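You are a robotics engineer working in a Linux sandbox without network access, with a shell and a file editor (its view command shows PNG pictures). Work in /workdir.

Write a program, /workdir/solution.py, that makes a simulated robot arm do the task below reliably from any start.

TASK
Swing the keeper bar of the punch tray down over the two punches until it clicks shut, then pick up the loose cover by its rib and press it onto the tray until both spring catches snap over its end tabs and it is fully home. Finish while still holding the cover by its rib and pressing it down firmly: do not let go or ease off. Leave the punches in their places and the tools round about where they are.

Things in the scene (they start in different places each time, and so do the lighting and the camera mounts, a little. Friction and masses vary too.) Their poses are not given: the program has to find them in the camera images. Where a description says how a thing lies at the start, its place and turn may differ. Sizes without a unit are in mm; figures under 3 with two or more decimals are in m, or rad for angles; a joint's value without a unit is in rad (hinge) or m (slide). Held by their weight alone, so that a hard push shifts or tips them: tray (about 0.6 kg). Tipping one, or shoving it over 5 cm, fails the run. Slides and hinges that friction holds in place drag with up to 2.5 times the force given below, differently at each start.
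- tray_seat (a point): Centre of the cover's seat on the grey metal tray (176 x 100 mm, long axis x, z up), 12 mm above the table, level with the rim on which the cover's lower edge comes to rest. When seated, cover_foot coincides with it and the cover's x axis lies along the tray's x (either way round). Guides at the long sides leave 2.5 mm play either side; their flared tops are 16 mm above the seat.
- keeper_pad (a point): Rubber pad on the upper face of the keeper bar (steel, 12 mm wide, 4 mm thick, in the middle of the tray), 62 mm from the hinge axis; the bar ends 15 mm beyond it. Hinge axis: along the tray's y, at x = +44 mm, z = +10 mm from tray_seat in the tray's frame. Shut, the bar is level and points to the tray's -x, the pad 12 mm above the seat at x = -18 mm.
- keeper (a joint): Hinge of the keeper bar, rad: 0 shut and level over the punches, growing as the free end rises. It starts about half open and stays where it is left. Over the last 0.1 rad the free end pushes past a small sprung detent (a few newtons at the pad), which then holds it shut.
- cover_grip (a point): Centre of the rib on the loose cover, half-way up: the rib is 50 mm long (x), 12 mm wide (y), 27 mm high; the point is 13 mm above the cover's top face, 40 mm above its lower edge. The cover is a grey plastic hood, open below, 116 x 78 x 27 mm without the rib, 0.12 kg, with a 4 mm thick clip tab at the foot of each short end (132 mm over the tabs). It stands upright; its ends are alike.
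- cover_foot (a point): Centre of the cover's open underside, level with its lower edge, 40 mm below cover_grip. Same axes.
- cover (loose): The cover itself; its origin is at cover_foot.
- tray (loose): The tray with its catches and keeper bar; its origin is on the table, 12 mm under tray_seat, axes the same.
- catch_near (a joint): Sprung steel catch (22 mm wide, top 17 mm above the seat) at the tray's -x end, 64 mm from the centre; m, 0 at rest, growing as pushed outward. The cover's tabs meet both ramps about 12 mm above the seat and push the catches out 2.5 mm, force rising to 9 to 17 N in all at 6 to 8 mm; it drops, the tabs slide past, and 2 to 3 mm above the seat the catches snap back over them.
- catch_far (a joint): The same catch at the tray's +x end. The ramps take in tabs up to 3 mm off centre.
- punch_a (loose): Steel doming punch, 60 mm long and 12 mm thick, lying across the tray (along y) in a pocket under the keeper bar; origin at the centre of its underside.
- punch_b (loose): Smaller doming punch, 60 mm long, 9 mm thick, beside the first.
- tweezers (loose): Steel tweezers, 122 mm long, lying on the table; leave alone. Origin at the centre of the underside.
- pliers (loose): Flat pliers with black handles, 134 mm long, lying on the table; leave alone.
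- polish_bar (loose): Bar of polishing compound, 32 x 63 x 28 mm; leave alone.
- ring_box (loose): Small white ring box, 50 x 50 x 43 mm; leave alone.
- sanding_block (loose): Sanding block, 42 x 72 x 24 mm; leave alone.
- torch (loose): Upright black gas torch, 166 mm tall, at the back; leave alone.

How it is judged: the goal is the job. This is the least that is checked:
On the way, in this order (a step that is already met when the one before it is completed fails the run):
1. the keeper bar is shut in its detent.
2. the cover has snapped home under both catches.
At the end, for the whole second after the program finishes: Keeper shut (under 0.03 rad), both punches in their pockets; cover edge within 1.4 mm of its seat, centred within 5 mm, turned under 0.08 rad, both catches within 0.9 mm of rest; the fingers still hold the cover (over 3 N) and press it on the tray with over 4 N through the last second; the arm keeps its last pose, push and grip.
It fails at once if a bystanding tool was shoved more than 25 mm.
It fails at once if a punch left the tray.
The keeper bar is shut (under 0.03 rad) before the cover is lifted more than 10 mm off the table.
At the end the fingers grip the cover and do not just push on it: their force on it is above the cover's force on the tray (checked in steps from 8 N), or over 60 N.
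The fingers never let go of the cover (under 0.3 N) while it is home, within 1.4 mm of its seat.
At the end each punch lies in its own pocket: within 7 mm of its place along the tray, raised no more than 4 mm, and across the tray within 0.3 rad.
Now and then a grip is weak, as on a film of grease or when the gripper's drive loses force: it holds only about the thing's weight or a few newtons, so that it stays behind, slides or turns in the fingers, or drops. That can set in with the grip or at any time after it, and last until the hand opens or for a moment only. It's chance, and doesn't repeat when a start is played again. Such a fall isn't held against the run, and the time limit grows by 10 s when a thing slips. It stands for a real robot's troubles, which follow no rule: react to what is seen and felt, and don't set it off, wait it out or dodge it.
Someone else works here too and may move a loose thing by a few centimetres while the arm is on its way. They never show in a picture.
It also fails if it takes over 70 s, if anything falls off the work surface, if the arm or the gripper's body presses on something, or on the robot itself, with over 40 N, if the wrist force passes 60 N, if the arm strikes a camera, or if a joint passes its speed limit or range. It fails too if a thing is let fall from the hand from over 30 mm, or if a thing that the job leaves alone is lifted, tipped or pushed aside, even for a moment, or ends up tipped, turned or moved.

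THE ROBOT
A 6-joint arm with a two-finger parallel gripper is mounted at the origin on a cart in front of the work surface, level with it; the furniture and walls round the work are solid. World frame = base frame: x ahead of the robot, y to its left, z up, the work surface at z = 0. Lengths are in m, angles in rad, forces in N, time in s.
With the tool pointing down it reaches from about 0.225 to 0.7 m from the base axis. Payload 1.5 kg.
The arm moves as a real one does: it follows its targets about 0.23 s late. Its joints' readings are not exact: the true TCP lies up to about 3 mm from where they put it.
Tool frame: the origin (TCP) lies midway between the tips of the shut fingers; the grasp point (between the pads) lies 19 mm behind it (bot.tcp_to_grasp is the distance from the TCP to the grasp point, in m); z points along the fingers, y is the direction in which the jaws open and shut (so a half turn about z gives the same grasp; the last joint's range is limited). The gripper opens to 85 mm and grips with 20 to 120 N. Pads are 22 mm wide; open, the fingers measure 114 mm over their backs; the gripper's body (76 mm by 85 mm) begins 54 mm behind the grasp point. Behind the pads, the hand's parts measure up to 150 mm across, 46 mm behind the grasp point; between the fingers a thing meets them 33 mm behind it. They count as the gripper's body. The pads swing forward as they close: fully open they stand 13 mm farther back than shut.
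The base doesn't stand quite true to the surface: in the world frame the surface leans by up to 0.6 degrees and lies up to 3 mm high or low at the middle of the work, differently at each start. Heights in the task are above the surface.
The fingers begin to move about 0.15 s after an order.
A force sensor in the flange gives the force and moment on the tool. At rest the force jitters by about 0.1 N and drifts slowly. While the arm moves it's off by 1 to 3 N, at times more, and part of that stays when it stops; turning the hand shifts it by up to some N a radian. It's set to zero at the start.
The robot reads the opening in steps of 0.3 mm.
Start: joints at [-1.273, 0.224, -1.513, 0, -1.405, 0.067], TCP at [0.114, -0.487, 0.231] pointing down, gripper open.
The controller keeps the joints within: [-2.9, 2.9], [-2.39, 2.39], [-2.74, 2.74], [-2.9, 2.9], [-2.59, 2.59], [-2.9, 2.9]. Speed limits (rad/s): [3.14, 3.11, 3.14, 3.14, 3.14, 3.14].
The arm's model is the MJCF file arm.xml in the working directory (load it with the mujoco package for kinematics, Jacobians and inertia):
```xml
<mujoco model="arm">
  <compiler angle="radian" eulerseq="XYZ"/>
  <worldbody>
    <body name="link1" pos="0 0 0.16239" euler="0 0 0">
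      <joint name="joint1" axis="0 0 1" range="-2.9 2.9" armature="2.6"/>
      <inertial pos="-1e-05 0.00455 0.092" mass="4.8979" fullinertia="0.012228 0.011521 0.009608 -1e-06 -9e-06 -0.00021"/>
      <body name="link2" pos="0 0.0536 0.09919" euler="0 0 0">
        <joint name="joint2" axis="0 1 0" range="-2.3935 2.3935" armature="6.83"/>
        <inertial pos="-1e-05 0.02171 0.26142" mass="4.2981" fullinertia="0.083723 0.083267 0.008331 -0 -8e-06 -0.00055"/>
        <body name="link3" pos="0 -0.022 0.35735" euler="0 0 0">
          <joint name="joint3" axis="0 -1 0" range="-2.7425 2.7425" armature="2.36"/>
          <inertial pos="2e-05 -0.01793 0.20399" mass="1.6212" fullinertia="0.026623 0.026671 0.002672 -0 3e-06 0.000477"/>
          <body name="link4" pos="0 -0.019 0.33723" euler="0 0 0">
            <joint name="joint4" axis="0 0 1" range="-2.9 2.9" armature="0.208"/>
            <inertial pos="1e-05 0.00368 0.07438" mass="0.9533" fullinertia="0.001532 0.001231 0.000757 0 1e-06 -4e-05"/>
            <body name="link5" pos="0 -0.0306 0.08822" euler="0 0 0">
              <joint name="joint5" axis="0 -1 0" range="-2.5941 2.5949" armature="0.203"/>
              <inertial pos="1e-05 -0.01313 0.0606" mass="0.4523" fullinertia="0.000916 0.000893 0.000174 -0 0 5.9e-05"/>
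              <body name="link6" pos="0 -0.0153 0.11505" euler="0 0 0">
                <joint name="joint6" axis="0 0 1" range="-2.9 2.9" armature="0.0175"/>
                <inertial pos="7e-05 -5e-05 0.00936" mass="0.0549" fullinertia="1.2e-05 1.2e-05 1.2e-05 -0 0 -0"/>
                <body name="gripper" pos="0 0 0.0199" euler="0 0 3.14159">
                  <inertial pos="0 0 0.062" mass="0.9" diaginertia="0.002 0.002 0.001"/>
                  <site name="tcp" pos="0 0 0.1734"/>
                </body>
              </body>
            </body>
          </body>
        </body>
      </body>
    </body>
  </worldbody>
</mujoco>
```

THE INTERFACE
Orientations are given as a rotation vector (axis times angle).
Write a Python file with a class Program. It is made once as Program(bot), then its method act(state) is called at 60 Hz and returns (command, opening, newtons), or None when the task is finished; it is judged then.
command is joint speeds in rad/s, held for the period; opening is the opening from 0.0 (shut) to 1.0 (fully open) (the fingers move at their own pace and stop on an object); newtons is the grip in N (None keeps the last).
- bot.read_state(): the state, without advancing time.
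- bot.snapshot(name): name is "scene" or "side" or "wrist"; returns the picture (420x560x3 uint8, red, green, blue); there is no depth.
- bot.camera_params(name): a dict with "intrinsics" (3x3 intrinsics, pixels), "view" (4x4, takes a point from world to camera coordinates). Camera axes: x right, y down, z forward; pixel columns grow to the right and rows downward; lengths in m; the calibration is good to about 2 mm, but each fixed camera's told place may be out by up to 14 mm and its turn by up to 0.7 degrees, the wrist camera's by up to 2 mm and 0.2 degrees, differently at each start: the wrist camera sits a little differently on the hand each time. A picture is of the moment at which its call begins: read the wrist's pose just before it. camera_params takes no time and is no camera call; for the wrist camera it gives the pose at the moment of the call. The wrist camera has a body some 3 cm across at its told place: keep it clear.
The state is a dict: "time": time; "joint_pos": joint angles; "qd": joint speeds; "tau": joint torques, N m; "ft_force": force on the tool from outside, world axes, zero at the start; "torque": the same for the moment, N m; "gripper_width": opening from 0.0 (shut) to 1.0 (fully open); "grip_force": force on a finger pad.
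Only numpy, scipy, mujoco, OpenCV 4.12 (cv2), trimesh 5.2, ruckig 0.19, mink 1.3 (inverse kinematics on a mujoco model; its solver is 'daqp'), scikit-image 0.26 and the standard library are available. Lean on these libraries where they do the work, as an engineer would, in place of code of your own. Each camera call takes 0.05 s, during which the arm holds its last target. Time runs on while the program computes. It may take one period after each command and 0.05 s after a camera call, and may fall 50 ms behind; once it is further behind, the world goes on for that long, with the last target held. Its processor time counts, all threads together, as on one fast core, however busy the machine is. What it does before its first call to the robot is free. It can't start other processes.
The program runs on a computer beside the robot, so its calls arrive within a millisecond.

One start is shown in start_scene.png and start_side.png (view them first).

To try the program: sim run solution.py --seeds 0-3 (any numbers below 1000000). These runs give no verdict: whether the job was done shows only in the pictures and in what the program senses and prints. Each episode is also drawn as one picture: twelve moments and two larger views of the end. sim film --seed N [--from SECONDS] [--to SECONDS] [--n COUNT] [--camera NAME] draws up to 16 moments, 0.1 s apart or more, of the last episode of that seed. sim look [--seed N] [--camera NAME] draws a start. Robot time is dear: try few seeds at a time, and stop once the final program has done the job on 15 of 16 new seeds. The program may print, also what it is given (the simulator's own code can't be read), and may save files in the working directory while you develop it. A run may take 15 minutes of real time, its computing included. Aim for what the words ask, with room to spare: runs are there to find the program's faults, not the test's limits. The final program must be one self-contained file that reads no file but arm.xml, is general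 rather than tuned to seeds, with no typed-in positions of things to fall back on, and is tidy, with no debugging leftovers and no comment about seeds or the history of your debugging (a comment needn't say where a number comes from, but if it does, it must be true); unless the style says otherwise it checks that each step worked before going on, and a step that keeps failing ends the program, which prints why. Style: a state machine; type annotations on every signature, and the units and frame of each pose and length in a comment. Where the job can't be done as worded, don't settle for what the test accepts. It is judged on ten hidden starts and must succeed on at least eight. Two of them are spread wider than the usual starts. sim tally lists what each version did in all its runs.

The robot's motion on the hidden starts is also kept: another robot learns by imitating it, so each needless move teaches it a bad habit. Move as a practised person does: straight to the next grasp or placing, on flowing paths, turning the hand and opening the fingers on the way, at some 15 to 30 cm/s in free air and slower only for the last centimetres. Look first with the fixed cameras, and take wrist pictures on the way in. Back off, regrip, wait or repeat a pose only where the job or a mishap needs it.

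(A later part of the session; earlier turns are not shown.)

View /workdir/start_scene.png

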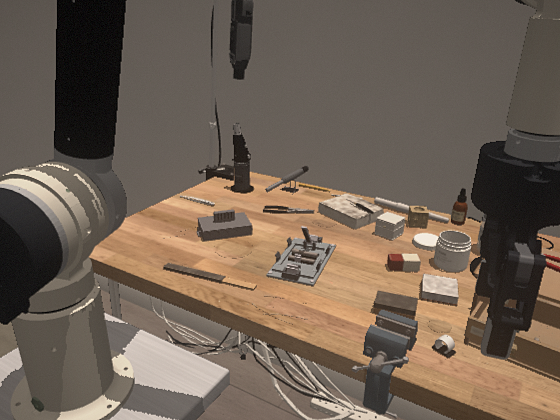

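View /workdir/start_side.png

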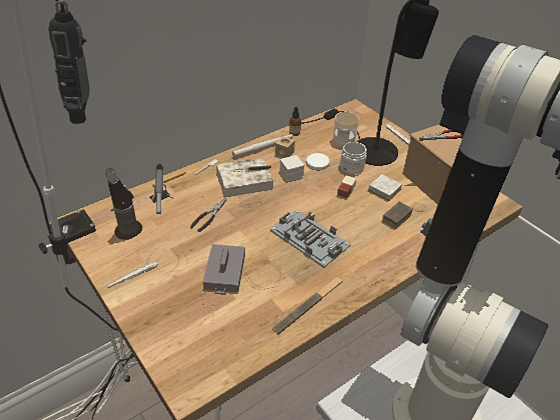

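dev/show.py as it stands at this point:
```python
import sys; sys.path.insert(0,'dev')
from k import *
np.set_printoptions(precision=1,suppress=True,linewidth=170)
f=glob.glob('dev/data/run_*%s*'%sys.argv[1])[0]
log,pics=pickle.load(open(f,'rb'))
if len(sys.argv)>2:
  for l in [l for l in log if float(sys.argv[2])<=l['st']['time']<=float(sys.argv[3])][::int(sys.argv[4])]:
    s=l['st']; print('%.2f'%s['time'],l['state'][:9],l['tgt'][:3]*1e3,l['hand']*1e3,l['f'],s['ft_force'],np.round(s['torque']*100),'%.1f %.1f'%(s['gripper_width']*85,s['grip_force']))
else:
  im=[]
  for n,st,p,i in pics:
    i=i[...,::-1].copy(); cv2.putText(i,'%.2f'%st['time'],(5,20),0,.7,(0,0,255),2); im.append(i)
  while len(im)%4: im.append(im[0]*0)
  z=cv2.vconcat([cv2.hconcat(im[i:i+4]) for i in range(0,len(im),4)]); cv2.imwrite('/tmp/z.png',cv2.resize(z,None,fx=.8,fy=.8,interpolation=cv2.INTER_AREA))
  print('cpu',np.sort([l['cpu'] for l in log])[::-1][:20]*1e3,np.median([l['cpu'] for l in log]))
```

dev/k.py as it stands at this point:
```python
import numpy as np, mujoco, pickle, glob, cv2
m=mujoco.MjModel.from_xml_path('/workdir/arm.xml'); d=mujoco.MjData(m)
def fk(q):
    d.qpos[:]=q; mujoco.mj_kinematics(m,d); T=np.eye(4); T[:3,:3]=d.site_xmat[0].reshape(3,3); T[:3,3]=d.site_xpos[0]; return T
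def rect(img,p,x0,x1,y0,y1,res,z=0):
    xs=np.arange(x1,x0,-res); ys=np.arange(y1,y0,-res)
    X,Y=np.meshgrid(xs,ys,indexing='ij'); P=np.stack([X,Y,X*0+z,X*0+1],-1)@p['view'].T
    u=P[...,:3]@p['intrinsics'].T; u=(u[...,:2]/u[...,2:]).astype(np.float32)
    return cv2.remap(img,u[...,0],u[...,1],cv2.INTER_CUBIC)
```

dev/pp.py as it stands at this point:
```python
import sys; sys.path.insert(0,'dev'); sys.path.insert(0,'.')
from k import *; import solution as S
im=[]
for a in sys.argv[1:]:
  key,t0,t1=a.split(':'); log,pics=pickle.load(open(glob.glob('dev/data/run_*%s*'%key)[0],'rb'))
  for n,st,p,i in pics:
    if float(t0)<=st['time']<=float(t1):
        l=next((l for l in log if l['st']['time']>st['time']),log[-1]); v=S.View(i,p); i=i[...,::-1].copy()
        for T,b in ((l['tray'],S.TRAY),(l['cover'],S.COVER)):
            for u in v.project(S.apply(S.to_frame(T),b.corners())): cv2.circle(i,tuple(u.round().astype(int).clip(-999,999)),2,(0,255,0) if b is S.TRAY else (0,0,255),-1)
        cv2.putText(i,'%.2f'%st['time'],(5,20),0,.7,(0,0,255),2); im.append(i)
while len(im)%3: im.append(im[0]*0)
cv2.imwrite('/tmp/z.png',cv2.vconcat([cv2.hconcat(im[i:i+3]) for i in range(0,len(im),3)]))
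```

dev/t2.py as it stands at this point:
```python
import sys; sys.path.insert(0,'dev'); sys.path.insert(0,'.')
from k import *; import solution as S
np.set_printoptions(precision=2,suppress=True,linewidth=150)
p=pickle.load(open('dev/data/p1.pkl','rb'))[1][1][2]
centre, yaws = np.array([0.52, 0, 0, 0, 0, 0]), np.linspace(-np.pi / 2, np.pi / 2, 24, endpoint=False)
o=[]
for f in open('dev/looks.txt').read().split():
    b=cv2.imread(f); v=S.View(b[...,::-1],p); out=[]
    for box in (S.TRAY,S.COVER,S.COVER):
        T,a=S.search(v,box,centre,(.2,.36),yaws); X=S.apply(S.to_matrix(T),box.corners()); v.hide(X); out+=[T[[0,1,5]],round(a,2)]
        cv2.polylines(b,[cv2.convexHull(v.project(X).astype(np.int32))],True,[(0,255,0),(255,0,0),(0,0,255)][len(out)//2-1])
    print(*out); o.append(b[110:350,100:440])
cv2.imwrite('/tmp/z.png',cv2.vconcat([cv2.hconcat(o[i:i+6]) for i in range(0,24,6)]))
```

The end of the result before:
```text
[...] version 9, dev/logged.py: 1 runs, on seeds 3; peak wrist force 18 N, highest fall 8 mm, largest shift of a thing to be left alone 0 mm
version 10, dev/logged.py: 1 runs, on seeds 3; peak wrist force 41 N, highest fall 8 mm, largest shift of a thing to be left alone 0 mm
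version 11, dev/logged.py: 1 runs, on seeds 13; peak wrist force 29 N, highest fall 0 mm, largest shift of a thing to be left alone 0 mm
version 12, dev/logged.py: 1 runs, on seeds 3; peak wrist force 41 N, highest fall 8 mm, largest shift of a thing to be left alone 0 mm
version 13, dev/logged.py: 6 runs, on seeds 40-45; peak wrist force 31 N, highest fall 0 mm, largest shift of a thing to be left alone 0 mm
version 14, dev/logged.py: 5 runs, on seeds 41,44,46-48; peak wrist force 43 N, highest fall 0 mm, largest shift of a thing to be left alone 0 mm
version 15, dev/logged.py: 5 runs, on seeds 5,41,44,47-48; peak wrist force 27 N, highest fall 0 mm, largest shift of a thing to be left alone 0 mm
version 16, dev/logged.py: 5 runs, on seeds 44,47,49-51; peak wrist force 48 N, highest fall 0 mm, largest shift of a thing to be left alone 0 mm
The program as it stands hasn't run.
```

```bash
cd /workdir && sed -n 885,1100p solution.py; wc -l solution.py
```

```bash
cd /workdir && python dev/show.py 84235070 6.6 10.5 4; cat dev/xerr.py; ls -t dev/data | head -30
```

```text
        lined_up, checked = self.time + 0.1, False      # s, from when the cover may enter the guides
        self.peak_push, self.snapped = 0.0, False
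        while self.arm.target[2] > self.seat_pose()[2] + 0.0005:
            gap = self.seat_gap()
            if self.dropped():
                return self.lost_cover()
            if gap > RAMP_HEIGHT + 0.002 and self.push > 2 * BUMP_FORCE:
                return self.mishap("the cover landed on top of the guides or catches", State.BACK_OFF)
            if self.push > PRESS_FORCE:
                return State.PRESS
            if (self.weak() or self.slipped) and RAMP_HEIGHT - 0.002 < gap < RAMP_HEIGHT + 0.004:
                self.cover, self.fallen = self.ramp_pose(), True
                return self.mishap("the grip is not firm enough to press with", State.REGRIP)
            self.feel_for_snap()
            if self.arm.remaining > 0:
                lined_up = self.time + 0.1
            guide_tops = self.seat_pose()[2] + GUIDE_HEIGHT     # world height of the hand
            if self.time < lined_up:
                speed = self.arm.braking_speed(guide_tops + 0.002, 0.0)
            else:
                speed = self.arm.braking_speed(guide_tops - 0.002, PUSH_SPEED)
                if not checked:
                    checked = True
                    if self.see_seat() and np.linalg.norm((self.seat_pose() - self.arm.target)[:2]) > 0.001:
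                        self.arm.correct(self.seat_pose())
            self.arm.sink(min(speed, 0.0007 * (PRESS_FORCE + 8 - self.push)) if self.push > BUMP_FORCE else speed)
            yield
        return State.CENTRE

    def centre(self) -> Step:
        """Touch the cover down lightly and centre it between the catches before bearing down on it.

        When one catch snaps before the other, the other's spring shoves the light tray along, and
        that catch comes to rest beside its tab instead of over it.
        """
        self.arm.sink(0.003)
        deadline = self.time + 0.7
        while self.time < deadline and (self.seat_gap() > 0.002 or self.push < 2):
            self.feel_for_snap()
            yield
        offset = self.see_off_centre()
        if not 0.0013 < abs(offset) < 0.008:
            return State.PRESS
        # The arm is soft sideways, so against friction its target has to go past the mark.
        goal = self.arm.target + np.r_[1.5 * offset * to_frame(self.tray)[:3, 0], 0, 0, 0]
        deadline = self.time + 1.2
        while self.off_centre() * np.sign(offset) > 0.001 and self.time < deadline:
            if self.push < 2 * TOUCH_FORCE:
                self.arm.correct(goal)
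            self.arm.sink(0.0003 * (TOUCH_FORCE - self.push))
            yield
        return State.PRESS

    def press(self) -> Step:
        """Press firmly, and finish once the cover is home and centred and push and grip are steady."""
        steady_since = self.time
        while self.time < steady_since + 0.3:
            self.feel_for_snap()
            self.press_with(PRESS_FORCE)
            if self.dropped() or self.seat_gap() < -0.015:
                return self.lost_cover()
            if self.push < PRESS_FORCE - 4:
                steady_since = self.time
            yield
        self.arm.sink(0.0)
        # The ramps cannot bear this push, so below them a hard stop is the seat. The gap that is
        # left then only shows how far the cover sits lower in the fingers than was thought.
        below_ramps = self.snapped or self.in_guides(self.cover)
        if self.seat_gap() > (RAMP_HEIGHT + 0.002 if below_ramps else 0.003):
            return self.mishap("the cover stopped short of its seat", State.BACK_OFF)
        if self.grip < FAILED_SQUEEZE:
            return self.mishap("the grip has failed and only the fingertips press", State.RENEW_GRIP)
        if abs(self.see_off_centre()) > 0.0022:
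            return self.mishap("the cover is off centre", State.CENTRE)
        yield
        return State.DONE if self.push > PRESS_FORCE - 5 and self.grip > FAILED_SQUEEZE else State.PRESS

    def lost_cover(self) -> State:
        self.cover = facing(to_pose(to_frame(self.hand) @ self.held), self.hand[5])
        return self.mishap("the cover is no longer in the fingers", State.FIND_COVER)

    def set_down(self) -> Step:
        """After a failed lift, put the cover back if it came up at all, so as to take it afresh."""
        self.arm.move_over(self.grasp_pose())
        self.arm.sink(0.0)
        yield from self.wait_for(self.dropped, 0.5)
        if not self.dropped():
            self.tare()
            self.see_held(*self.look())
            resting = self.cover[2] - self.held[2, 3]   # world height of the hand with the cover at rest
            if (yield from self.lower_onto(min(resting, self.hand[2]), 1.5 * FEEL_SPEED, self.dropped)):
                self.cover[[0, 1, 5]] = to_pose(to_frame(self.hand) @ self.held)[[0, 1, 5]]
                return State.REGRIP
        if self.fallen or not self.dropped():
            return State.FIND_COVER
        self.opening = GRASP_OPENING
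        self.arm.move_to_height(max(self.arm.target[2], self.cover[2] + RIB_TOP + 0.015))
        return State.REACH_COVER

    def back_off(self) -> Step:
        """Raise the cover clear of the tray for a fresh look at it."""
        hover = self.tray[2] + CARRY_HOVER
        self.arm.move_to_height(hover)
        yield from self.wait_for(lambda: self.hand[2] > hover - 0.01, 1.5)
        return State.CARRY

    def find_cover(self) -> Step:
        """Look from higher up for a cover that is not where it was thought to be."""
        self.opening = GRASP_OPENING
        yield from self.rise_to(self.tray[2] + SEARCH_HOVER, self.tray[2] + 0.08)
        self.cover[2:5] = self.tray[2], 0.0, 0.0
        self.arm.move_over(facing(self.cover, self.arm.target[5]))
        yield from self.wait_for(lambda: self.arm.remaining == 0 and self.hand[2] > self.tray[2] + 0.12, 3.0)
        for _ in range(3):
            cover = self.seek_cover()
            yield
            if cover is not None:
                self.fallen = bool(cover[2] > self.tray[2] + 0.005 or np.abs(cover[3:5]).max() > 0.06)
                self.cover = within_wrist_range(cover, self.arm.target[5])
                if not self.fallen:
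                    self.cover[3:5] = 0.0
                self.arm.move_over(self.grasp_pose())
                return State.REACH_COVER
        raise Failure("the cover is nowhere to be seen with its rib up")

    def regrip(self) -> Step:
        """With the cover resting where it is known to be, open the fingers and take it afresh."""
        self.opening = 0.03
        self.arm.move_to_height(max(self.hand[2] - 0.003, self.arm.target[2]))
        if not (yield from self.wait_for(lambda: self.width > 0.022, 1.0)):
            raise Failure("the fingers do not open")
        self.tare()
        self.cover = facing(self.cover, self.arm.target[5])
        self.arm.move_over(self.grasp_pose())
        yield from self.wait_for(lambda: self.arm.remaining < 0.1, 1.0)
        if not (yield from self.lower_onto(self.grasp_pose()[2], FEEL_SPEED)):
            return self.mishap("the fingers bumped into something", State.FIND_COVER)
        return State.GRASP

    def renew_grip(self) -> Step:
        """Open and close the fingers while their tips keep pressing the cover home."""
        for opening, reached in ((0.026, lambda: self.width > 0.02), (0.0, lambda: not self.weak())):
            self.opening, deadline = opening, self.time + 0.8
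            while not reached() and self.time < deadline:
                self.press_with(PRESS_FORCE - 5)
                yield
        return State.PRESS
1031 solution.py
```

```text
6.60 LIFT [541.  109.6  56.4] [541.7 108.9  28.2  -1.1  -1.3 593.9] [5.6] [ 1.3 -0.4  2.5] [-29. -17.  -0.] 10.6 79.9
6.67 LIFT [541.9 108.6  69.6] [539.7 108.6  30.1   0.8   3.9 594.3] [-2.] [ 0.4  0.6 -1.9] [-3.  3.  1.] 10.6 79.3
6.73 LIFT [543.4 105.6  80.6] [537.  108.   36.3   3.2  10.9 594.6] [-2.8] [-0.7  0.6 -2.2] [-3.  9.  2.] 10.6 79.3
6.85 CARRY [545.1  99.6  87.8] [539.7 108.7  56.8   1.2   5.3 591.3] [-0.8] [-0.1  1.4 -0.7] [-4.  2.  2.] 10.6 79.3
6.92 CARRY [546.8  91.3  91. ] [541.6 109.1  67.3  -0.1   1.4 583.9] [-1.] [ 1.3  1.4 -0.2] [3. 2. 2.] 10.6 79.3
6.98 CARRY [548.4  79.9  91.4] [543.  107.   75.5  -0.6   0.2 566.8] [-1.9] [ 0.5  2.4 -1.3] [1. 2. 3.] 10.6 79.3
7.05 CARRY [550.   64.8  91.4] [544.6 101.9  81.7  -0.8  -0.6 537.8] [-0.2] [1.5 2.3 0.6] [2. 1. 3.] 10.6 79.2
7.12 CARRY [551.5  47.4  91.4] [546.   94.1  85.5  -0.8  -0.7 499.8] [-0.7] [ 1.4  1.4 -1. ] [0. 1. 3.] 10.6 79.3
7.18 CARRY [553.1  29.   91.4] [547.1  83.7  87.3  -0.6   0.1 455.6] [-0.3] [-0.1  0.8 -0.1] [-1.  4.  4.] 10.6 79.3
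7.25 CARRY [554.7  10.5  91.4] [548.6  70.6  88.2  -0.5   0.6 407. ] [0.] [-0.6  1.3 -0.6] [-2.  1.  4.] 10.6 79.3
7.32 CARRY [556.2  -8.   91.4] [550.3  55.5  88.9  -0.4   1.2 355.5] [-1.4] [-0.1  0.2 -0.9] [-2.  2.  4.] 10.6 79.3
7.38 CARRY [557.8 -26.3  91.4] [552.5  39.   90.   -0.5   0.5 302.4] [-1.5] [ 0.6  1.5 -1.2] [-3.  1.  3.] 10.6 79.3
7.50 CARRY [559.4 -43.3  91.4] [556.5   8.4  93.   -1.1  -3.5 208.3] [-0.8] [ 0.   0.8 -0.4] [-11.  -1.   3.] 10.6 79.2
7.57 CARRY [560.9 -57.8  91.3] [558.3  -7.   94.1  -1.3  -5.4 162. ] [-1.6] [-0.1  0.6 -1.5] [-7.  2.  2.] 10.6 79.2
7.63 CARRY [562.5 -69.2  89.7] [559.5 -20.7  94.4  -1.1  -5.7 118.1] [-1.9] [ 0.7 -0.  -1.4] [-6.  3.  4.] 10.6 79.3
7.70 CARRY [564.1 -77.6  84.5] [560.8 -34.4  94.4  -1.   -5.8  71.3] [-0.1] [1.3 0.9 0.4] [-7.  4.  5.] 10.6 79.3
7.77 CARRY [565.6 -82.8  76.3] [562.6 -47.3  93.9  -1.   -7.1  22.3] [-0.] [0.7 0.1 0.2] [-8.  0.  3.] 10.6 79.3
7.83 SNAP [567.1 -85.2  67.7] [563.6 -58.7  92.   -0.8  -6.  -25.4] [0.] [ 1.1  1.4 -0.9] [-11.  -2.   3.] 10.6 79.3
7.95 SNAP [567.7 -85.9  59.9] [565.2 -73.   83.5  -0.6  -3.4 -91.3] [-0.5] [ 0.4 -0.2 -0.8] [-11.   1.   3.] 10.6 79.3
8.02 SNAP [567.7 -85.9  55.6] [ 566.3  -77.8   77.4   -0.5   -3.5 -115.3] [-0.1] [-0.1  0.  -0.7] [-8. -1.  1.] 10.6 79.3
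8.08 SNAP [567.7 -85.9  54.6] [ 567.2  -81.    70.5   -0.5   -3.  -131.3] [-0.4] [-0.5 -0.2 -1.1] [-8. -0.  0.] 10.6 79.3
8.20 SNAP [567.7 -85.9  54.4] [ 568.6  -83.9   61.1   -0.4   -2.8 -145.9] [-0.9] [ 0.5  0.2 -1.7] [-6.  1.  1.] 10.6 79.3
8.27 SNAP [567.7 -85.9  53.4] [ 569.1  -84.7   58.3   -0.4   -3.2 -150. ] [-0.3] [ 0.7 -0.  -1. ] [-4.  1.  2.] 10.6 79.3
8.33 SNAP [567.7 -85.9  52.3] [ 569.5  -85.2   57.    -0.3   -4.  -152.3] [2.] [-0.4  0.4  2.3] [ 0. -7.  3.] 10.6 79.5
8.40 SNAP [567.7 -85.9  51.2] [ 570.1  -85.5   56.5   -0.3   -5.6 -153.5] [6.3] [-1.   0.9  5.8] [  3. -17.   4.] 10.6 80.1
8.47 SNAP [567.7 -85.9  50.2] [ 570.5  -85.8   56.    -0.2   -6.8 -154.3] [9.1] [-1.8  1.4  8.9] [  7. -23.   6.] 10.6 80.7
8.53 SNAP [567.7 -85.9  49.2] [ 570.7  -85.9   55.6   -0.2   -7.5 -154.7] [13.4] [-3.   1.8 13. ] [  3. -28.   3.] 10.6 81.2
8.60 SNAP [567.7 -85.9  48.3] [ 571.   -85.9   55.3   -0.1   -8.5 -154.9] [16.5] [-3.5  1.9 16.1] [  4. -30.   6.] 10.6 81.6
8.67 SNAP [567.7 -85.9  47.6] [ 571.4  -86.    55.    -0.1   -9.6 -155.1] [19.5] [-4.5  1.9 19.1] [  1. -33.   5.] 10.6 82.0
8.73 SNAP [567.7 -85.9  47.1] [ 571.8  -86.1   54.7   -0.   -10.6 -155.1] [22.4] [-4.8  2.1 22.2] [  1. -37.   5.] 10.6 82.4
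8.80 SNAP [567.7 -85.9  46.5] [ 572.6  -86.2   54.2    0.1  -13.  -155.3] [17.] [-2.   0.5 18.5] [-14. -59.   1.] 10.6 82.1
8.87 SNAP [567.7 -85.9  45.9] [ 572.6  -86.2   53.6    0.1  -12.6 -155.4] [18.6] [-3.3  0.  16.4] [-13. -32.   1.] 10.6 82.0
8.93 SNAP [567.7 -85.9  45.3] [ 572.4  -86.2   53.     0.1  -11.9 -155.4] [21.1] [-4.   0.6 19.2] [-11. -43.   1.] 10.6 82.4
9.00 SNAP [567.7 -85.9  44.7] [ 572.4  -86.2   52.4    0.   -11.9 -155.5] [22.] [-3.9  0.9 21.9] [-11. -54.   1.] 10.6 82.9
9.07 SNAP [567.7 -85.9  44.1] [ 572.3  -86.2   51.8    0.   -11.6 -155.4] [19.6] [-3.8  1.9 19.4] [ -9. -43.   2.] 10.6 82.9
9.13 SNAP [567.7 -85.9  43.5] [ 572.4  -86.2   51.4    0.   -12.  -155.5] [20.8] [-3.6  1.4 20.9] [-16. -40.   0.] 10.6 82.9
9.20 SNAP [567.7 -85.9  42.9] [ 572.4  -86.2   50.7    0.   -11.7 -155.5] [21.2] [-3.7  0.9 18.7] [-12. -28.   2.] 10.6 82.9
9.27 CENTRE [567.7 -85.9  42.4] [ 572.3  -86.2   50.4   -0.   -11.6 -155.4] [26.2] [-4.2  1.8 26.7] [ -1. -14.   4.] 10.6 84.0
9.33 CENTRE [567.7 -85.9  42.2] [ 572.4  -86.2   50.3   -0.   -11.7 -155.4] [28.6] [-5.5  1.5 28.3] [1. 4. 3.] 10.6 84.2
9.40 CENTRE [567.7 -85.9  42. ] [ 572.6  -86.2   50.3   -0.   -12.2 -155.4] [32.1] [-5.9  1.6 31.8] [-0. 17.  2.] 10.6 84.6
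9.47 CENTRE [567.7 -85.9  41.8] [ 572.7  -86.2   50.3    0.   -12.5 -155.4] [34.5] [-6.5  2.  33.9] [ 1. 27.  2.] 10.6 84.9
9.53 CENTRE [567.7 -85.9  41.6] [ 572.7  -86.2   50.3    0.   -12.7 -155.4] [36.2] [-7.4  1.9 35.6] [ 2. 37.  3.] 10.6 85.2
9.60 CENTRE [567.7 -85.9  41.4] [ 572.8  -86.3   50.2    0.   -12.8 -155.4] [38.2] [-7.9  1.9 37.6] [ 3. 45.  2.] 10.6 85.5
9.67 CENTRE [567.7 -85.9  41.2] [ 572.9  -86.3   50.2    0.   -13.1 -155.4] [39.7] [-8.2  2.1 39. ] [ 3. 51.  2.] 10.6 85.7
9.73 CENTRE [567.7 -85.9  41. ] [ 572.9  -86.3   50.2    0.   -13.2 -155.4] [41.] [-8.9  2.2 40.5] [ 5. 60.  1.] 10.6 85.9
9.80 CENTRE [567.7 -85.9  40.8] [ 573.   -86.3   50.2    0.   -13.4 -155.4] [42.6] [-8.7  2.2 42.3] [ 3. 62.  2.] 10.6 86.1
9.87 CENTRE [567.7 -85.9  40.6] [ 573.   -86.3   50.2    0.   -13.5 -155.4] [43.7] [-9.3  2.1 43.2] [ 6. 70.  2.] 10.6 86.3
9.93 CENTRE [567.7 -85.9  40.4] [ 573.   -86.3   50.2    0.   -13.5 -155.4] [45.3] [-9.6  2.1 44.8] [ 6. 76.  2.] 10.6 86.5
10.05 CENTRE [567.7 -85.9  40.4] [ 573.2  -86.3   50.2    0.   -13.9 -155.3] [47.6] [-9.9  2.2 47. ] [ 7. 85.  2.] 10.6 86.8
10.12 CENTRE [567.7 -85.9  41.2] [ 573.2  -86.3   50.2    0.   -13.9 -155.4] [48.7] [-10.3   2.4  47.9] [ 8. 90.  1.] 10.6 87.0
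10.18 CENTRE [567.7 -85.9  42.1] [ 573.2  -86.3   50.2    0.   -13.9 -155.4] [48.2] [-10.2   2.3  47.5] [ 9. 91.  2.] 10.6 87.0
10.25 CENTRE [567.7 -85.9  42.9] [ 573.2  -86.3   50.2    0.   -13.9 -155.4] [48.6] [-10.2   2.4  47.9] [ 9. 91.  1.] 10.6 87.0
10.32 CENTRE [567.7 -85.9  43.8] [ 573.2  -86.3   50.2    0.   -13.9 -155.4] [48.6] [-10.3   2.6  48. ] [ 9. 91.  0.] 10.6 87.0
10.38 CENTRE [567.7 -85.9  44.6] [ 573.2  -86.3   50.2    0.   -13.9 -155.4] [48.7] [-10.4   2.7  47.9] [ 8. 91.  0.] 10.6 87.0
10.45 CENTRE [567.7 -85.9  45.5] [ 573.2  -86.3   50.2    0.   -13.9 -155.4] [48.8] [-10.3   2.3  48.1] [ 7. 91.  1.] 10.6 87.0
import sys; sys.path.insert(0,'dev')
from k import *
np.set_printoptions(precision=1,suppress=True,linewidth=170)
for f in sorted(glob.glob('dev/data/run_*'))[-int(sys.argv[1]):]:
    log,pics=pickle.load(open(f,'rb')); S=[l for l in log if l['state']=='SNAP']
    if not S: continue
    home=S[0]['tray'][2]+.012-S[0]['held'][2,3]; o=[]
    for g in (.02,.016,.012,.007):
        l=next((l for l in S+[l for l in log if l['state']=='CENTRE'] if l['hand'][2]<home+g),S[-1]); o.append((l['hand']-l['tgt'])[[0,1,5]]*1e3)
    print(f[-12:],*o)
run_1799221297584235070.pkl
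run_1799221281373013837.pkl
run_1799221281292526281.pkl
run_1799221280959493051.pkl
run_1799221281089398284.pkl
run_1799221236555798538.pkl
run_1799221220371280753.pkl
run_1799221220488846346.pkl
run_1799221220303029837.pkl
run_1799221220429104389.pkl
run_1799221141229661430.pkl
run_1799221120589356000.pkl
run_1799221120762891890.pkl
run_1799221120464704748.pkl
run_1799221120779488989.pkl
run_1799221051065567764.pkl
run_1799221052089031023.pkl
run_1799221031159601321.pkl
run_1799221031364103188.pkl
run_1799221031052048397.pkl
run_1799221031202853978.pkl
run_1799221007422938305.pkl
run_1799220878217424317.pkl
run_1799220841524795044.pkl
run_1799220320314883080.pkl
run_1799220282119404217.pkl
run_1799220282338412854.pkl
run_1799220048236352137.pkl
run_1799220048235127527.pkl
run_1799219955038883612.pkl
```

```bash
cd /workdir && python dev/xerr.py 24; cat > dev/gf.py <<'E'
import sys; sys.path.insert(0,'dev')
from k import *
np.set_printoptions(precision=1,suppress=True,linewidth=190)
G=np.array([16,15,14,13,12,11,10,9,8,7,6,5])*1e-3
print(G*1e3)
for f in sorted(glob.glob('dev/data/run_*'))[-int(sys.argv[1]):]:
    log,pics=pickle.load(open(f,'rb')); S=[l for l in log if l['state']=='SNAP']
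    if not S: continue
    home=S[0]['tray'][2]+.012-S[0]['held'][2,3]
    A=S+[l for l in log if l['state']=='CENTRE']
    F=[next((l['f'][0] for l in A if l['hand'][2]<home+g),np.nan) for g in G]
    print(f[-12:],np.array(F),'end %.1f'%((log[-1]['hand'][2]-home)*1e3),'r %.0f'%(1e3*np.hypot(*S[0]['tray'][:2])))
E
python dev/gf.py 24
```

```text
24795044.pkl [-3.6 -4.3  9. ] [0.6 0.3 0.8] [-0.1 -0.3  0.1] [-0.1 -0.3  0.1]
17424317.pkl [ 0.9 -1.8  3.6] [0.5 0.2 0.2] [0.5 0.2 0.2] [1.1 0.4 0.2]
22938305.pkl [-3.7 -4.4  8.9] [0.5 0.3 0.8] [0.6 0.3 0.8] [0.6 0.3 0.8]
52048397.pkl [-1.5 -1.9  7.7] [-0.6 -1.   4.5] [0.5 0.  1.3] [2.2 0.6 0.3]
59601321.pkl [-0.1  0.   1. ] [-0.5 -0.   1. ] [0.3 0.2 1. ] [1.2 0.4 1. ]
02853978.pkl [-0.5  0.9  6.8] [-0.7  0.6  3.5] [-0.1  0.2  0.6] [ 0.7 -0.2 -0. ]
64103188.pkl [-1.   3.1 -4. ] [-0.3  2.  -2.1] [1.4 0.3 0.3] [3. 0. 0.]
65567764.pkl [-0.6 -1.5  0.5] [-0.9 -1.4  0.2] [-0.2 -0.4  0.1] [0.6 0.2 0.2]
89031023.pkl [ 0.  -1.2  4.7] [-0.6 -1.   3.1] [-0.3 -0.3  0.9] [0.9 0.4 0.1]
64704748.pkl [-0.6 -1.5  0.8] [-1.  -1.2  0.2] [-0.5 -0.4 -0. ] [ 1.   0.4 -0.1]
89356000.pkl [-0.4  1.2  7.7] [-0.7  1.   5. ] [-0.2  0.6  2.4] [ 0.6 -0.1  0.5]
62891890.pkl [ 3.2 -0.8 -8.7] [ 1.2 -0.1 -2.4] [ 1.4  0.4 -0.4] [ 0.9  0.2 -0.2]
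79488989.pkl [ 0.5  2.7 -3.5] [-0.4  2.  -2. ] [-0.4  0.7 -0.2] [ 0.9 -0.1 -0.1]
29661430.pkl [-0.8  0.9  5.9] [-1.   0.5  3.1] [-0.1  0.   0.4] [ 0.7 -0.3 -0.3]
03029837.pkl [-0.7 -1.4  0.6] [-1.  -1.2  0.3] [-0.6 -0.5 -0. ] [0.5 0.4 0.1]
71280753.pkl [-0.4  0.9  6.9] [-0.7  0.8  4.7] [-0.2  0.3  1.5] [ 0.5 -0.1  0.3]
29104389.pkl [-0.8  0.9  5.7] [-1.1  0.4  2.8] [-0.6 -0.1 -0.2] [ 0.7 -0.4 -0.4]
88846346.pkl [  0.5  -2.1 -13.8] [ 2.  -0.8 -7.2] [ 1.3  0.5 -0.2] [ 1.1  0.4 -0.2]
55798538.pkl [-0.6 -0.8 -6.8] [-0.9 -0.3 -2.8] [-0.2  0.3  0.2] [0.6 0.6 0.5]
59493051.pkl [-0.7 -1.4  0.6] [-1.  -1.2  0.3] [-0.6 -0.5 -0. ] [0.5 0.4 0.1]
89398284.pkl [  0.5  -2.1 -13.8] [ 2.  -0.8 -7.2] [ 1.3  0.5 -0.2] [ 1.1  0.4 -0.2]
92526281.pkl [-0.6 -2.  -3.5] [ 1.5 -1.  -1.2] [0.8 0.1 1.2] [1.5 0.4 0.6]
73013837.pkl [ 1.2 -1.5 -4.8] [ 0.4 -1.1 -3.9] [ 0.3 -0.5 -1.9] [ 1.1  0.2 -0.6]
84235070.pkl [ 0.8  2.  10.5] [1.6 0.9 5.1] [ 4.8 -0.3  1. ] [ 4.6 -0.3  1. ]
[16. 15. 14. 13. 12. 11. 10.  9.  8.  7.  6.  5.]
24795044.pkl [3.4 3.4 3.4 3.4 1.7 nan nan nan nan nan nan nan] end 11.7 r 573
17424317.pkl [3.4 3.4 3.4 3.4 3.4 6.6 8.8 8.  7.2 9.  4.1 2.9] end -2.2 r 510
22938305.pkl [4.2 4.2 4.2 4.2 nan nan nan nan nan nan nan nan] end 12.7 r 573
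52048397.pkl [ 0.1  0.5  0.2 -0.1  2.4  3.   6.   8.8 10.8 10.2  8.2  4.2] end -0.3 r 567
59601321.pkl [-0.3  0.1  0.4  0.5  0.8  4.5  7.8  9.1 12.   7.5  4.4  3.4] end 0.1 r 630
02853978.pkl [-0.3  0.5  0.6  0.6  2.3  2.1  4.8  7.8 10.1  7.4  7.6  4. ] end -0.7 r 490
64103188.pkl [-0.2  0.3  1.7  1.5  5.9  7.9  9.9  9.1  5.9  3.8  3.3 -0.5] end 1.7 r 546
65567764.pkl [ 0.4  0.5  0.3  0.9  1.1  4.6  6.6 10.  11.   7.9  4.7  3.6] end -0.0 r 504
89031023.pkl [-1.8 -1.7 -1.3 -0.9 -0.2  2.4  6.3  8.3 11.6  9.2  5.   3.3] end -0.2 r 554
64704748.pkl [ 1.   0.7  0.2  0.4  0.1  4.2  7.1  7.8  8.2 10.7  8.5  3.9] end -1.5 r 503
89356000.pkl [ 0.5  0.4  0.5  0.9  1.   2.3  5.8  7.9 11.2  8.2  8.4  4.5] end -0.7 r 490
62891890.pkl [ 2.   1.7  5.3  7.5  9.9 11.4  9.   4.4  4.   2.9 -0.3 -5.3] end 3.2 r 546
79488989.pkl [-0.2 -0.3 -0.7 -0.6 -0.1  2.7  6.1  7.8 10.9  9.9  5.   2.8] end -0.2 r 525
29661430.pkl [ 0.   0.2  0.2 -0.1  1.2  2.6  5.1  8.2 10.9  9.4  6.6  4.4] end -0.6 r 518
03029837.pkl [1.1 0.8 0.5 0.4 0.1 3.9 7.6 9.3 8.8 7.5 4.1 3.5] end -0.1 r 503
71280753.pkl [ 0.9  0.6  0.7  1.   1.   2.9  6.8  9.5 10.9  7.9  6.7  3.8] end -0.4 r 489
29104389.pkl [-0.   0.1  0.   0.   2.6  3.4  6.4  9.1 12.3  8.9  5.6  4.5] end -0.2 r 518
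88846346.pkl [ 1.6  1.   1.2  3.7  6.6  8.5 10.4  9.9  5.8  4.4  3.8  1.6] end -0.2 r 548
55798538.pkl [ 0.2  0.2  0.8  1.2  2.5  4.2  7.2  9.5 11.7  8.2  4.5  4.2] end -0.0 r 485
59493051.pkl [1.1 0.8 0.5 0.4 0.1 3.9 7.6 9.3 8.8 7.5 4.1 3.5] end -0.0 r 503
89398284.pkl [ 1.6  1.   1.2  3.7  6.6  8.5 10.4  9.9  5.8  4.4  3.8  1.6] end 1.6 r 548
92526281.pkl [-0.6  1.   0.4  0.2  0.8  6.9  8.3 10.  10.8  7.4  4.   3.6] end 0.4 r 580
73013837.pkl [-0.1 -0.2  1.1  1.6  3.2  6.5  8.2 11.4  7.8  4.2  3.3  3.8] end 0.8 r 577
84235070.pkl [ 0.2  5.  13.4 23.2 18.6 18.8 20.5 20.3  nan  nan  nan  nan] end 8.7 r 574
```

```bash
cd /workdir && cat dev/k.py | head -30; cat > dev/res.py <<'E'
import sys; sys.path.insert(0,'dev')
from k import *
import matplotlib; matplotlib.use('Agg'); import matplotlib.pyplot as plt
keys=sys.argv[1:]
fig,ax=plt.subplots(3,len(keys),figsize=(4*len(keys),9),squeeze=False)
for j,k in enumerate(keys):
    log,pics=pickle.load(open(glob.glob('dev/data/run_*%s*'%k)[0],'rb')); log=[l for l in log if l['c'] is not None]
    t=np.array([l['st']['time'] for l in log]); q=np.array([l['st']['joint_pos'] for l in log]); c=np.array([l['c'][0] for l in log])
    tg=np.array([l['tgt'] for l in log]); h=np.array([l['hand'] for l in log])
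    def lag(x):
        T=np.arange(0,t[-1],0.002); i=np.clip(np.searchsorted(t,T-0.1)-1,0,None); y=x[0].copy(); o=[]
        for a in i: y=y+(x[a]-y)*0.002/0.125; o.append(y)
        return np.array(o)[np.clip((t/0.002).astype(int),0,len(T)-1)]
    qc=q[0]+np.cumsum(c,0)/60
    S=[l['st']['time'] for l in log if l['state']=='SNAP']; t0=S[0]; m=(t>t0-1.2)&(t<t0+1.3)
    r=h[:,:2]/np.linalg.norm(h[:,:2],axis=1)[:,None]
    ax[0,j].plot(t[m]-t0,1e3*np.sum((h-lag(tg))[:,:2]*r,1)[m],label='res'); ax[0,j].plot(t[m]-t0,1e3*np.sum((h-tg[m][-1])[:,:2]*r,1)[m],label='err'); ax[0,j].plot(t[m]-t0,[l['f'][0]/3 for l,mm in zip(log,m) if mm],label='F/3'); ax[0,j].set_ylim(-6,6); ax[0,j].grid(); ax[0,j].set_title(k)
    for i in (1,2,4):
        ax[1,j].plot(t[m]-t0,1e3*(q-lag(qc))[m,i],label=str(i+1)); p=ax[2,j].plot(t[m]-t0,1e3*(qc-qc[m][-1])[m,i]); ax[2,j].plot(t[m]-t0,1e3*(q-qc[m][-1])[m,i],'--',c=p[0].get_color())
    ax[1,j].grid(); ax[1,j].legend(); ax[2,j].set_ylim(-40,40); ax[2,j].grid()
plt.tight_layout(); plt.savefig('/tmp/z.png',dpi=75)
E
python dev/res.py 84235070 88846346 92526281 64103188 71280753 03029837
```

View /tmp/z.png

```text
import numpy as np, mujoco, pickle, glob, cv2
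m=mujoco.MjModel.from_xml_path('/workdir/arm.xml'); d=mujoco.MjData(m)
def fk(q):
    d.qpos[:]=q; mujoco.mj_kinematics(m,d); T=np.eye(4); T[:3,:3]=d.site_xmat[0].reshape(3,3); T[:3,3]=d.site_xpos[0]; return T
def rect(img,p,x0,x1,y0,y1,res,z=0):
    xs=np.arange(x1,x0,-res); ys=np.arange(y1,y0,-res)
    X,Y=np.meshgrid(xs,ys,indexing='ij'); P=np.stack([X,Y,X*0+z,X*0+1],-1)@p['view'].T
    u=P[...,:3]@p['intrinsics'].T; u=(u[...,:2]/u[...,2:]).astype(np.float32)
    return cv2.remap(img,u[...,0],u[...,1],cv2.INTER_CUBIC)
Traceback (most recent call last):
  File "/workdir/dev/res.py", line 3, in <module>
    import matplotlib; matplotlib.use('Agg'); import matplotlib.pyplot as plt
    ^^^^^^^^^^^^^^^^^
ModuleNotFoundError: No module named 'matplotlib'
```

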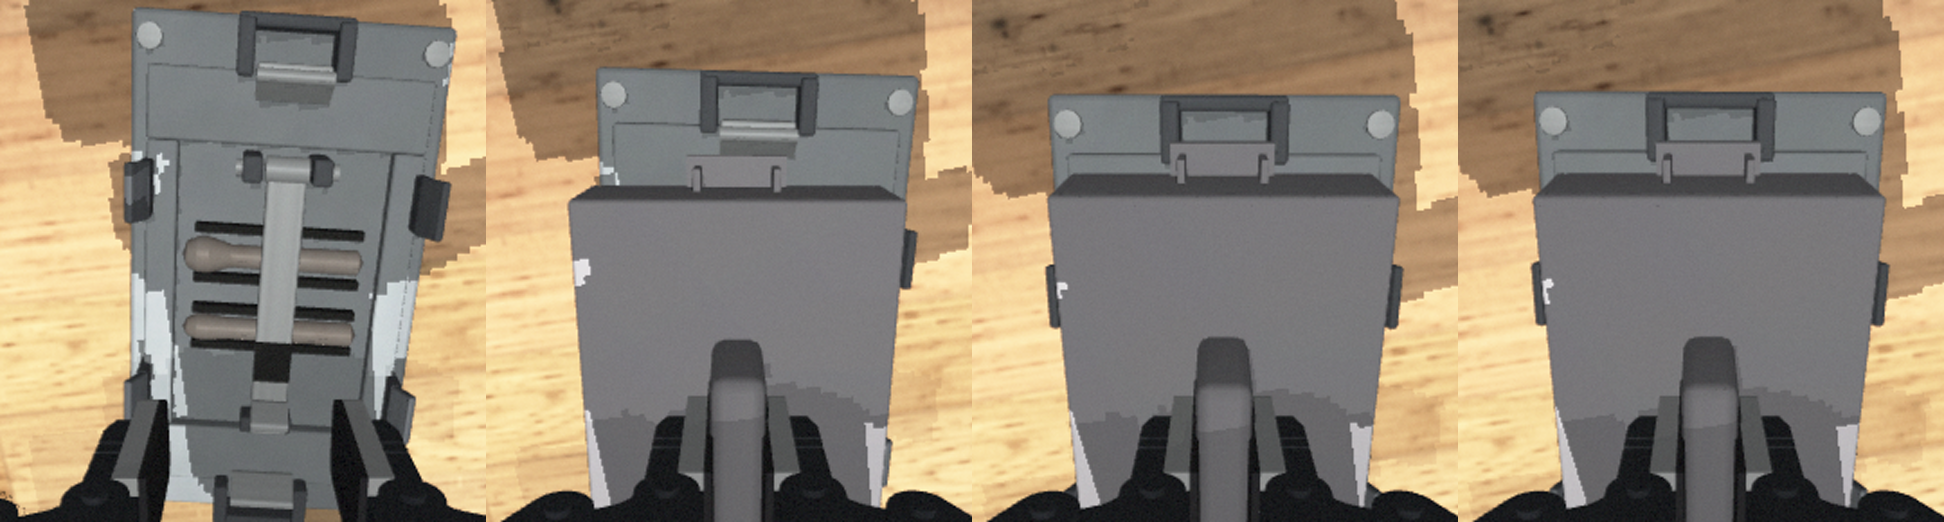

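```bash
cd /workdir && cat > dev/res.py <<'E'
import sys; sys.path.insert(0,'dev')
from k import *
np.set_printoptions(precision=1,suppress=True,linewidth=190)
for k in sys.argv[1:]:
    log,pics=pickle.load(open(glob.glob('dev/data/run_*%s*'%k)[0],'rb')); log=[l for l in log if l['c'] is not None]
    t=np.array([l['st']['time'] for l in log]); q=np.array([l['st']['joint_pos'] for l in log]); c=np.array([l['c'][0] for l in log])
    tg=np.array([l['tgt'] for l in log]); h=np.array([l['hand'] for l in log])
    def lag(x):
        T=np.arange(0,t[-1],0.002); i=np.clip(np.searchsorted(t,T-0.1)-1,0,None); y=x[0].copy(); o=[]
        for a in i: y=y+(x[a]-y)*0.002/0.125; o.append(y)
        return np.array(o)[np.clip((t/0.002).astype(int),0,len(T)-1)]
    qc=q[0]+np.cumsum(c,0)/60
    S=[l['st']['time'] for l in log if l['state']=='SNAP']; t0=S[0]
    r=h[:,:2]/np.linalg.norm(h[:,:2],axis=1)[:,None]; L=lag(tg); LQ=lag(qc); e=np.searchsorted(t,t0+1.0)
    print(k)
    for i in np.searchsorted(t,t0+np.arange(-0.6,1.0,0.1)):
        print('%.2f z %.0f res %.1f err %.1f F %.1f'%(t[i]-t0,h[i,2]*1e3,1e3*(h-L)[i,:2]@r[i],1e3*(h[i]-tg[e])[:2]@r[i],log[i]['f'][0]),'qres',1e3*(q-LQ)[i,[1,2,4]],'cmd',1e3*(qc[i]-qc[e])[[1,2,4]],'q',1e3*(q[i]-qc[e])[[1,2,4]])
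E
python dev/res.py 84235070 88846346 92526281 71280753
```

```text
84235070
-0.58 z 88 res -0.3 err 1.0 F 0.0 qres [ 0.1 -0.4  1.1] cmd [-101.3  -35.4  -70. ] q [-106.2  -46.1  -60.5]
-0.50 z 89 res 0.0 err -4.0 F -0.9 qres [-1.2 -1.5  0.9] cmd [-97.1 -28.2 -71.8] q [-106.4  -44.   -63.4]
-0.35 z 93 res 1.3 err -9.5 F -1.7 qres [-6.2 -1.5  1. ] cmd [-88.3 -15.1 -75.5] q [-106.3  -35.1  -68.3]
-0.28 z 94 res 1.6 err -10.3 F -1.0 qres [-8.8 -2.3  1.3] cmd [-81.2  -4.7 -78.6] q [-105.1  -29.7  -70.1]
-0.20 z 94 res 1.7 err -10.7 F -1.9 qres [-9.  -1.8  1.1] cmd [-70.3   7.1 -74.6] q [-101.1  -22.7  -72.5]
-0.10 z 94 res 1.8 err -9.3 F 0.3 qres [-9.1 -2.2  1.8] cmd [-49.8  13.1 -59.3] q [-93.1 -11.5 -74.9]
0.00 z 92 res 1.5 err -6.9 F 0.0 qres [-9.6 -1.7 -2.9] cmd [-26.8  11.7 -36.9] q [-80.9   0.1 -74.9]
0.10 z 85 res 0.5 err -4.6 F -0.9 qres [-10.6  -1.2  -8.2] cmd [-17.6   5.7 -25.8] q [-63.8   7.  -67.3]
0.20 z 76 res 0.5 err -2.2 F -0.2 qres [-8.7 -0.3 -6.2] cmd [ -9.4   2.7 -13.3] q [-46.1   8.9 -51.7]
0.32 z 65 res 1.0 err -0.1 F -0.4 qres [-4.9  3.1 -4.5] cmd [ -9.3   3.1 -13.3] q [-26.6   8.9 -32.6]
0.40 z 60 res 1.4 err 0.9 F -1.0 qres [-2.2  4.5 -3. ] cmd [ -9.    3.3 -13. ] q [-17.9   8.9 -23.9]
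0.50 z 57 res 1.9 err 1.7 F 2.0 qres [-1.3  5.2 -1.6] cmd [ -7.4   2.8 -10.6] q [-13.4   8.9 -18.3]
0.62 z 56 res 2.7 err 2.6 F 8.1 qres [-2.4  5.6 -0.7] cmd [-5.3  2.1 -7.6] q [-12.    8.9 -14.3]
0.70 z 56 res 2.9 err 2.9 F 13.4 qres [-3.3  5.6 -0.8] cmd [-3.8  1.5 -5.4] q [-11.3   8.5 -12.3]
0.80 z 55 res 3.5 err 3.5 F 18.2 qres [-4.3  6.2 -1.1] cmd [-2.4  0.9 -3.4] q [-10.5   8.6 -10. ]
0.90 z 55 res 4.1 err 4.1 F 22.4 qres [-5.2  6.9 -1.3] cmd [-1.3  0.5 -1.8] q [-9.6  8.7 -7.7]
88846346
-0.58 z 91 res 0.7 err -19.9 F -3.4 qres [-8.3 -2.5  1.4] cmd [-108.6  -40.8  -67.5] q [-134.2  -67.5  -59.4]
-0.50 z 91 res 0.7 err -19.1 F -2.0 qres [-8.3 -2.5  1.4] cmd [-100.3  -29.2  -70.7] q [-128.6  -59.6  -61.6]
-0.40 z 91 res 0.7 err -17.5 F -0.7 qres [-8.5 -2.6  1.5] cmd [-95.  -21.9 -72.8] q [-120.6  -48.3  -64.7]
-0.30 z 91 res 0.7 err -15.7 F -1.8 qres [-8.4 -2.7  1.6] cmd [-83.9  -6.3 -77.2] q [-113.   -37.8  -67.5]
-0.18 z 91 res 0.6 err -13.0 F -1.8 qres [-8.6 -2.9  1.5] cmd [-67.   10.7 -71.5] q [-103.3  -24.3  -71.5]
-0.08 z 91 res 1.0 err -9.3 F -1.7 qres [-8.8 -2.9  1.9] cmd [-44.2  16.1 -54.2] q [-92.7 -10.3 -73.5]
0.00 z 89 res 0.8 err -6.5 F 0.0 qres [-9.1 -2.3 -2.5] cmd [-25.1   9.4 -34. ] q [-81.    0.5 -73.5]
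0.10 z 82 res -0.2 err -3.9 F 0.7 qres [-10.1  -1.7  -7.7] cmd [-15.5   8.2 -22.3] q [-62.7   7.7 -65.2]
0.20 z 73 res -1.1 err -2.3 F 1.1 qres [-9.4 -0.7 -7.9] cmd [-6.4  5.4 -9.5] q [-45.5   8.5 -51. ]
0.32 z 62 res -0.1 err 0.3 F 0.2 qres [-6.6  1.1 -5.4] cmd [-6.2  5.7 -9.5] q [-26.2   8.5 -30.3]
0.42 z 56 res 0.4 err 1.3 F -0.2 qres [-3.1  2.1 -3.4] cmd [-13.    3.2  -9.7] q [-15.1   8.5 -19.7]
0.50 z 55 res 0.8 err 1.8 F 1.4 qres [-1.4  2.7 -3.1] cmd [-12.8   2.4 -10. ] q [-12.4   8.5 -16.2]
0.60 z 55 res 2.2 err 2.7 F 1.3 qres [-0.3  4.4 -1.9] cmd [-11.7   2.8 -10.6] q [-12.4   8.5 -13.1]
0.70 z 55 res 2.8 err 3.0 F 1.3 qres [-0.2  5.  -1.1] cmd [-4.3  2.5 -9.1] q [-12.4   8.3 -11.8]
0.80 z 54 res 2.3 err 2.4 F 1.0 qres [-1.8  3.4  0.1] cmd [-3.2  1.7 -6.1] q [-12.    6.4 -10.4]
0.92 z 51 res 1.2 err 1.2 F 5.9 qres [-2.2  2.3 -0.4] cmd [-1.5  0.7 -2.6] q [-8.5  4.7 -9. ]
92526281
-0.58 z 91 res 0.5 err -21.6 F -1.1 qres [-6.4 -1.2  1. ] cmd [-127.1  -75.7  -55.2] q [-162.4 -121.4  -37.9]
-0.48 z 93 res 1.0 err -22.9 F -1.8 qres [-9.2 -1.4  0.8] cmd [-106.6  -46.4  -63.9] q [-154.3 -104.1  -44.9]
-0.38 z 94 res 0.9 err -22.3 F -1.9 qres [-9.4 -1.9  0.8] cmd [-95.7 -30.6 -68.8] q [-139.3  -82.1  -52.4]
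-0.30 z 94 res 0.5 err -20.2 F -1.4 qres [-10.3  -3.6   1.7] cmd [-78.1  -5.1 -76.7] q [-126.   -63.2  -58. ]
-0.18 z 94 res 0.4 err -16.0 F 0.0 qres [-9.4 -2.6  1. ] cmd [-54.8  19.3 -72. ] q [-107.5  -36.8  -66.6]
-0.10 z 93 res 0.7 err -11.2 F -0.9 qres [-9.6 -2.7  2. ] cmd [-36.2  23.5 -57.6] q [-92.6 -15.9 -71.3]
0.00 z 90 res 1.0 err -5.7 F 0.0 qres [-9.  -1.4 -1.5] cmd [-16.9  13.8 -33.6] q [-72.5   4.6 -71.4]
0.10 z 80 res -1.1 err -3.7 F -0.3 qres [-6.4  0.1 -6.5] cmd [ -9.2  10.3 -21.9] q [-49.4  12.6 -63.3]
0.20 z 69 res -1.8 err -2.2 F -0.1 qres [-3.   0.2 -4.7] cmd [-1.5  7.1 -9.6] q [-30.6  13.  -47.3]
0.30 z 61 res -0.5 err 0.2 F -0.0 qres [-1.9  2.7 -3.6] cmd [-1.6  7.2 -9.4] q [-16.6  13.  -30.5]
0.40 z 56 res 0.7 err 1.9 F -0.6 qres [-0.8  4.5 -2.4] cmd [-10.1   4.2  -9.4] q [ -8.2  13.  -19.6]
0.50 z 55 res 1.5 err 2.7 F 0.6 qres [ 0.3  5.6 -2.6] cmd [-10.8   2.5  -9.5] q [ -6.7  12.8 -15.5]
0.60 z 54 res 1.5 err 2.2 F 0.4 qres [ 2.4  4.6 -0.9] cmd [-10.3   2.9 -10.1] q [ -6.7   9.4 -11.8]
0.70 z 53 res 0.9 err 1.2 F 0.2 qres [3.2 2.7 0.2] cmd [-3.3  2.6 -8.7] q [ -6.7   6.3 -10.1]
0.80 z 52 res 0.6 err 0.8 F 0.7 qres [1.9 1.9 0.5] cmd [-2.6  1.8 -5.9] q [-6.7  5.1 -9.5]
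0.90 z 52 res 0.8 err 0.9 F 0.8 qres [-1.2  1.8  0.6] cmd [-1.4  0.9 -3. ] q [-6.7  4.4 -7.9]
71280753
-0.58 z 98 res 0.0 err 19.9 F -1.2 qres [ 0.8  7.9 -7.2] cmd [ -63.3   51.2 -118.2] q [ -46.2   79.7 -129.5]
-0.50 z 98 res -0.2 err 15.2 F -1.2 qres [ 0.5  7.6 -7.1] cmd [ -68.1   45.6 -116.9] q [ -52.7   71.5 -127.8]
-0.40 z 99 res -0.1 err 10.2 F -2.1 qres [ 0.4  7.5 -7. ] cmd [ -72.1   41.5 -115.9] q [ -59.4   63.1 -126. ]
-0.30 z 99 res 0.1 err 6.0 F -2.9 qres [ 0.3  7.3 -7. ] cmd [ -73.2   40.4 -115.5] q [ -65.3   56.1 -124.6]
-0.18 z 99 res 0.3 err 3.1 F -1.6 qres [ 0.1  7.  -6.9] cmd [ -62.2   34.5 -103.4] q [ -69.9   51.1 -123.4]
-0.08 z 98 res 0.6 err 1.8 F -0.5 qres [-1.8  6.9 -6.4] cmd [-46.2  23.6 -76.2] q [ -70.5   47.6 -119.8]
0.00 z 96 res 1.5 err 2.0 F 0.0 qres [-7.1  7.4 -6.8] cmd [-30.7  14.9 -51.9] q [ -69.8   43.  -110.4]
0.10 z 89 res 1.9 err 2.0 F 1.1 qres [-10.6   8.   -8.4] cmd [-21.8  10.4 -38.4] q [-60.9  35.1 -91.7]
0.20 z 78 res 1.2 err 1.3 F 2.0 qres [-8.6  6.2 -6.6] cmd [-12.5   6.1 -23.7] q [-46.9  25.9 -70.7]
0.32 z 66 res -0.2 err -0.2 F 0.8 qres [-4.8  3.4 -4.8] cmd [-12.7   5.9 -22.6] q [-29.   15.7 -47.1]
0.42 z 60 res -0.9 err -0.9 F 0.7 qres [-1.9  2.  -3. ] cmd [-12.3   5.6 -20.6] q [-19.6  10.7 -34.8]
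0.50 z 57 res -0.7 err -0.7 F 1.0 qres [-1.1  1.6 -1.7] cmd [-10.9   4.8 -17.6] q [-16.4   9.  -28.8]
0.60 z 56 res -0.2 err -0.2 F 1.0 qres [-1.2  1.5 -0.9] cmd [ -9.    3.9 -14.1] q [-14.6   7.7 -23.8]
0.70 z 55 res -0.2 err -0.2 F 6.2 qres [-1.5  1.3 -1.9] cmd [ -6.9   2.9 -10.6] q [-13.    6.5 -20.9]
0.80 z 54 res 0.3 err 0.3 F 8.3 qres [-1.8  1.7 -1.4] cmd [-4.7  1.9 -7. ] q [-11.3   5.9 -16.7]
0.92 z 53 res 0.7 err 0.7 F 10.9 qres [-2.   2.1 -1.7] cmd [-2.   0.8 -3. ] q [ -9.2   5.2 -12.8]
```

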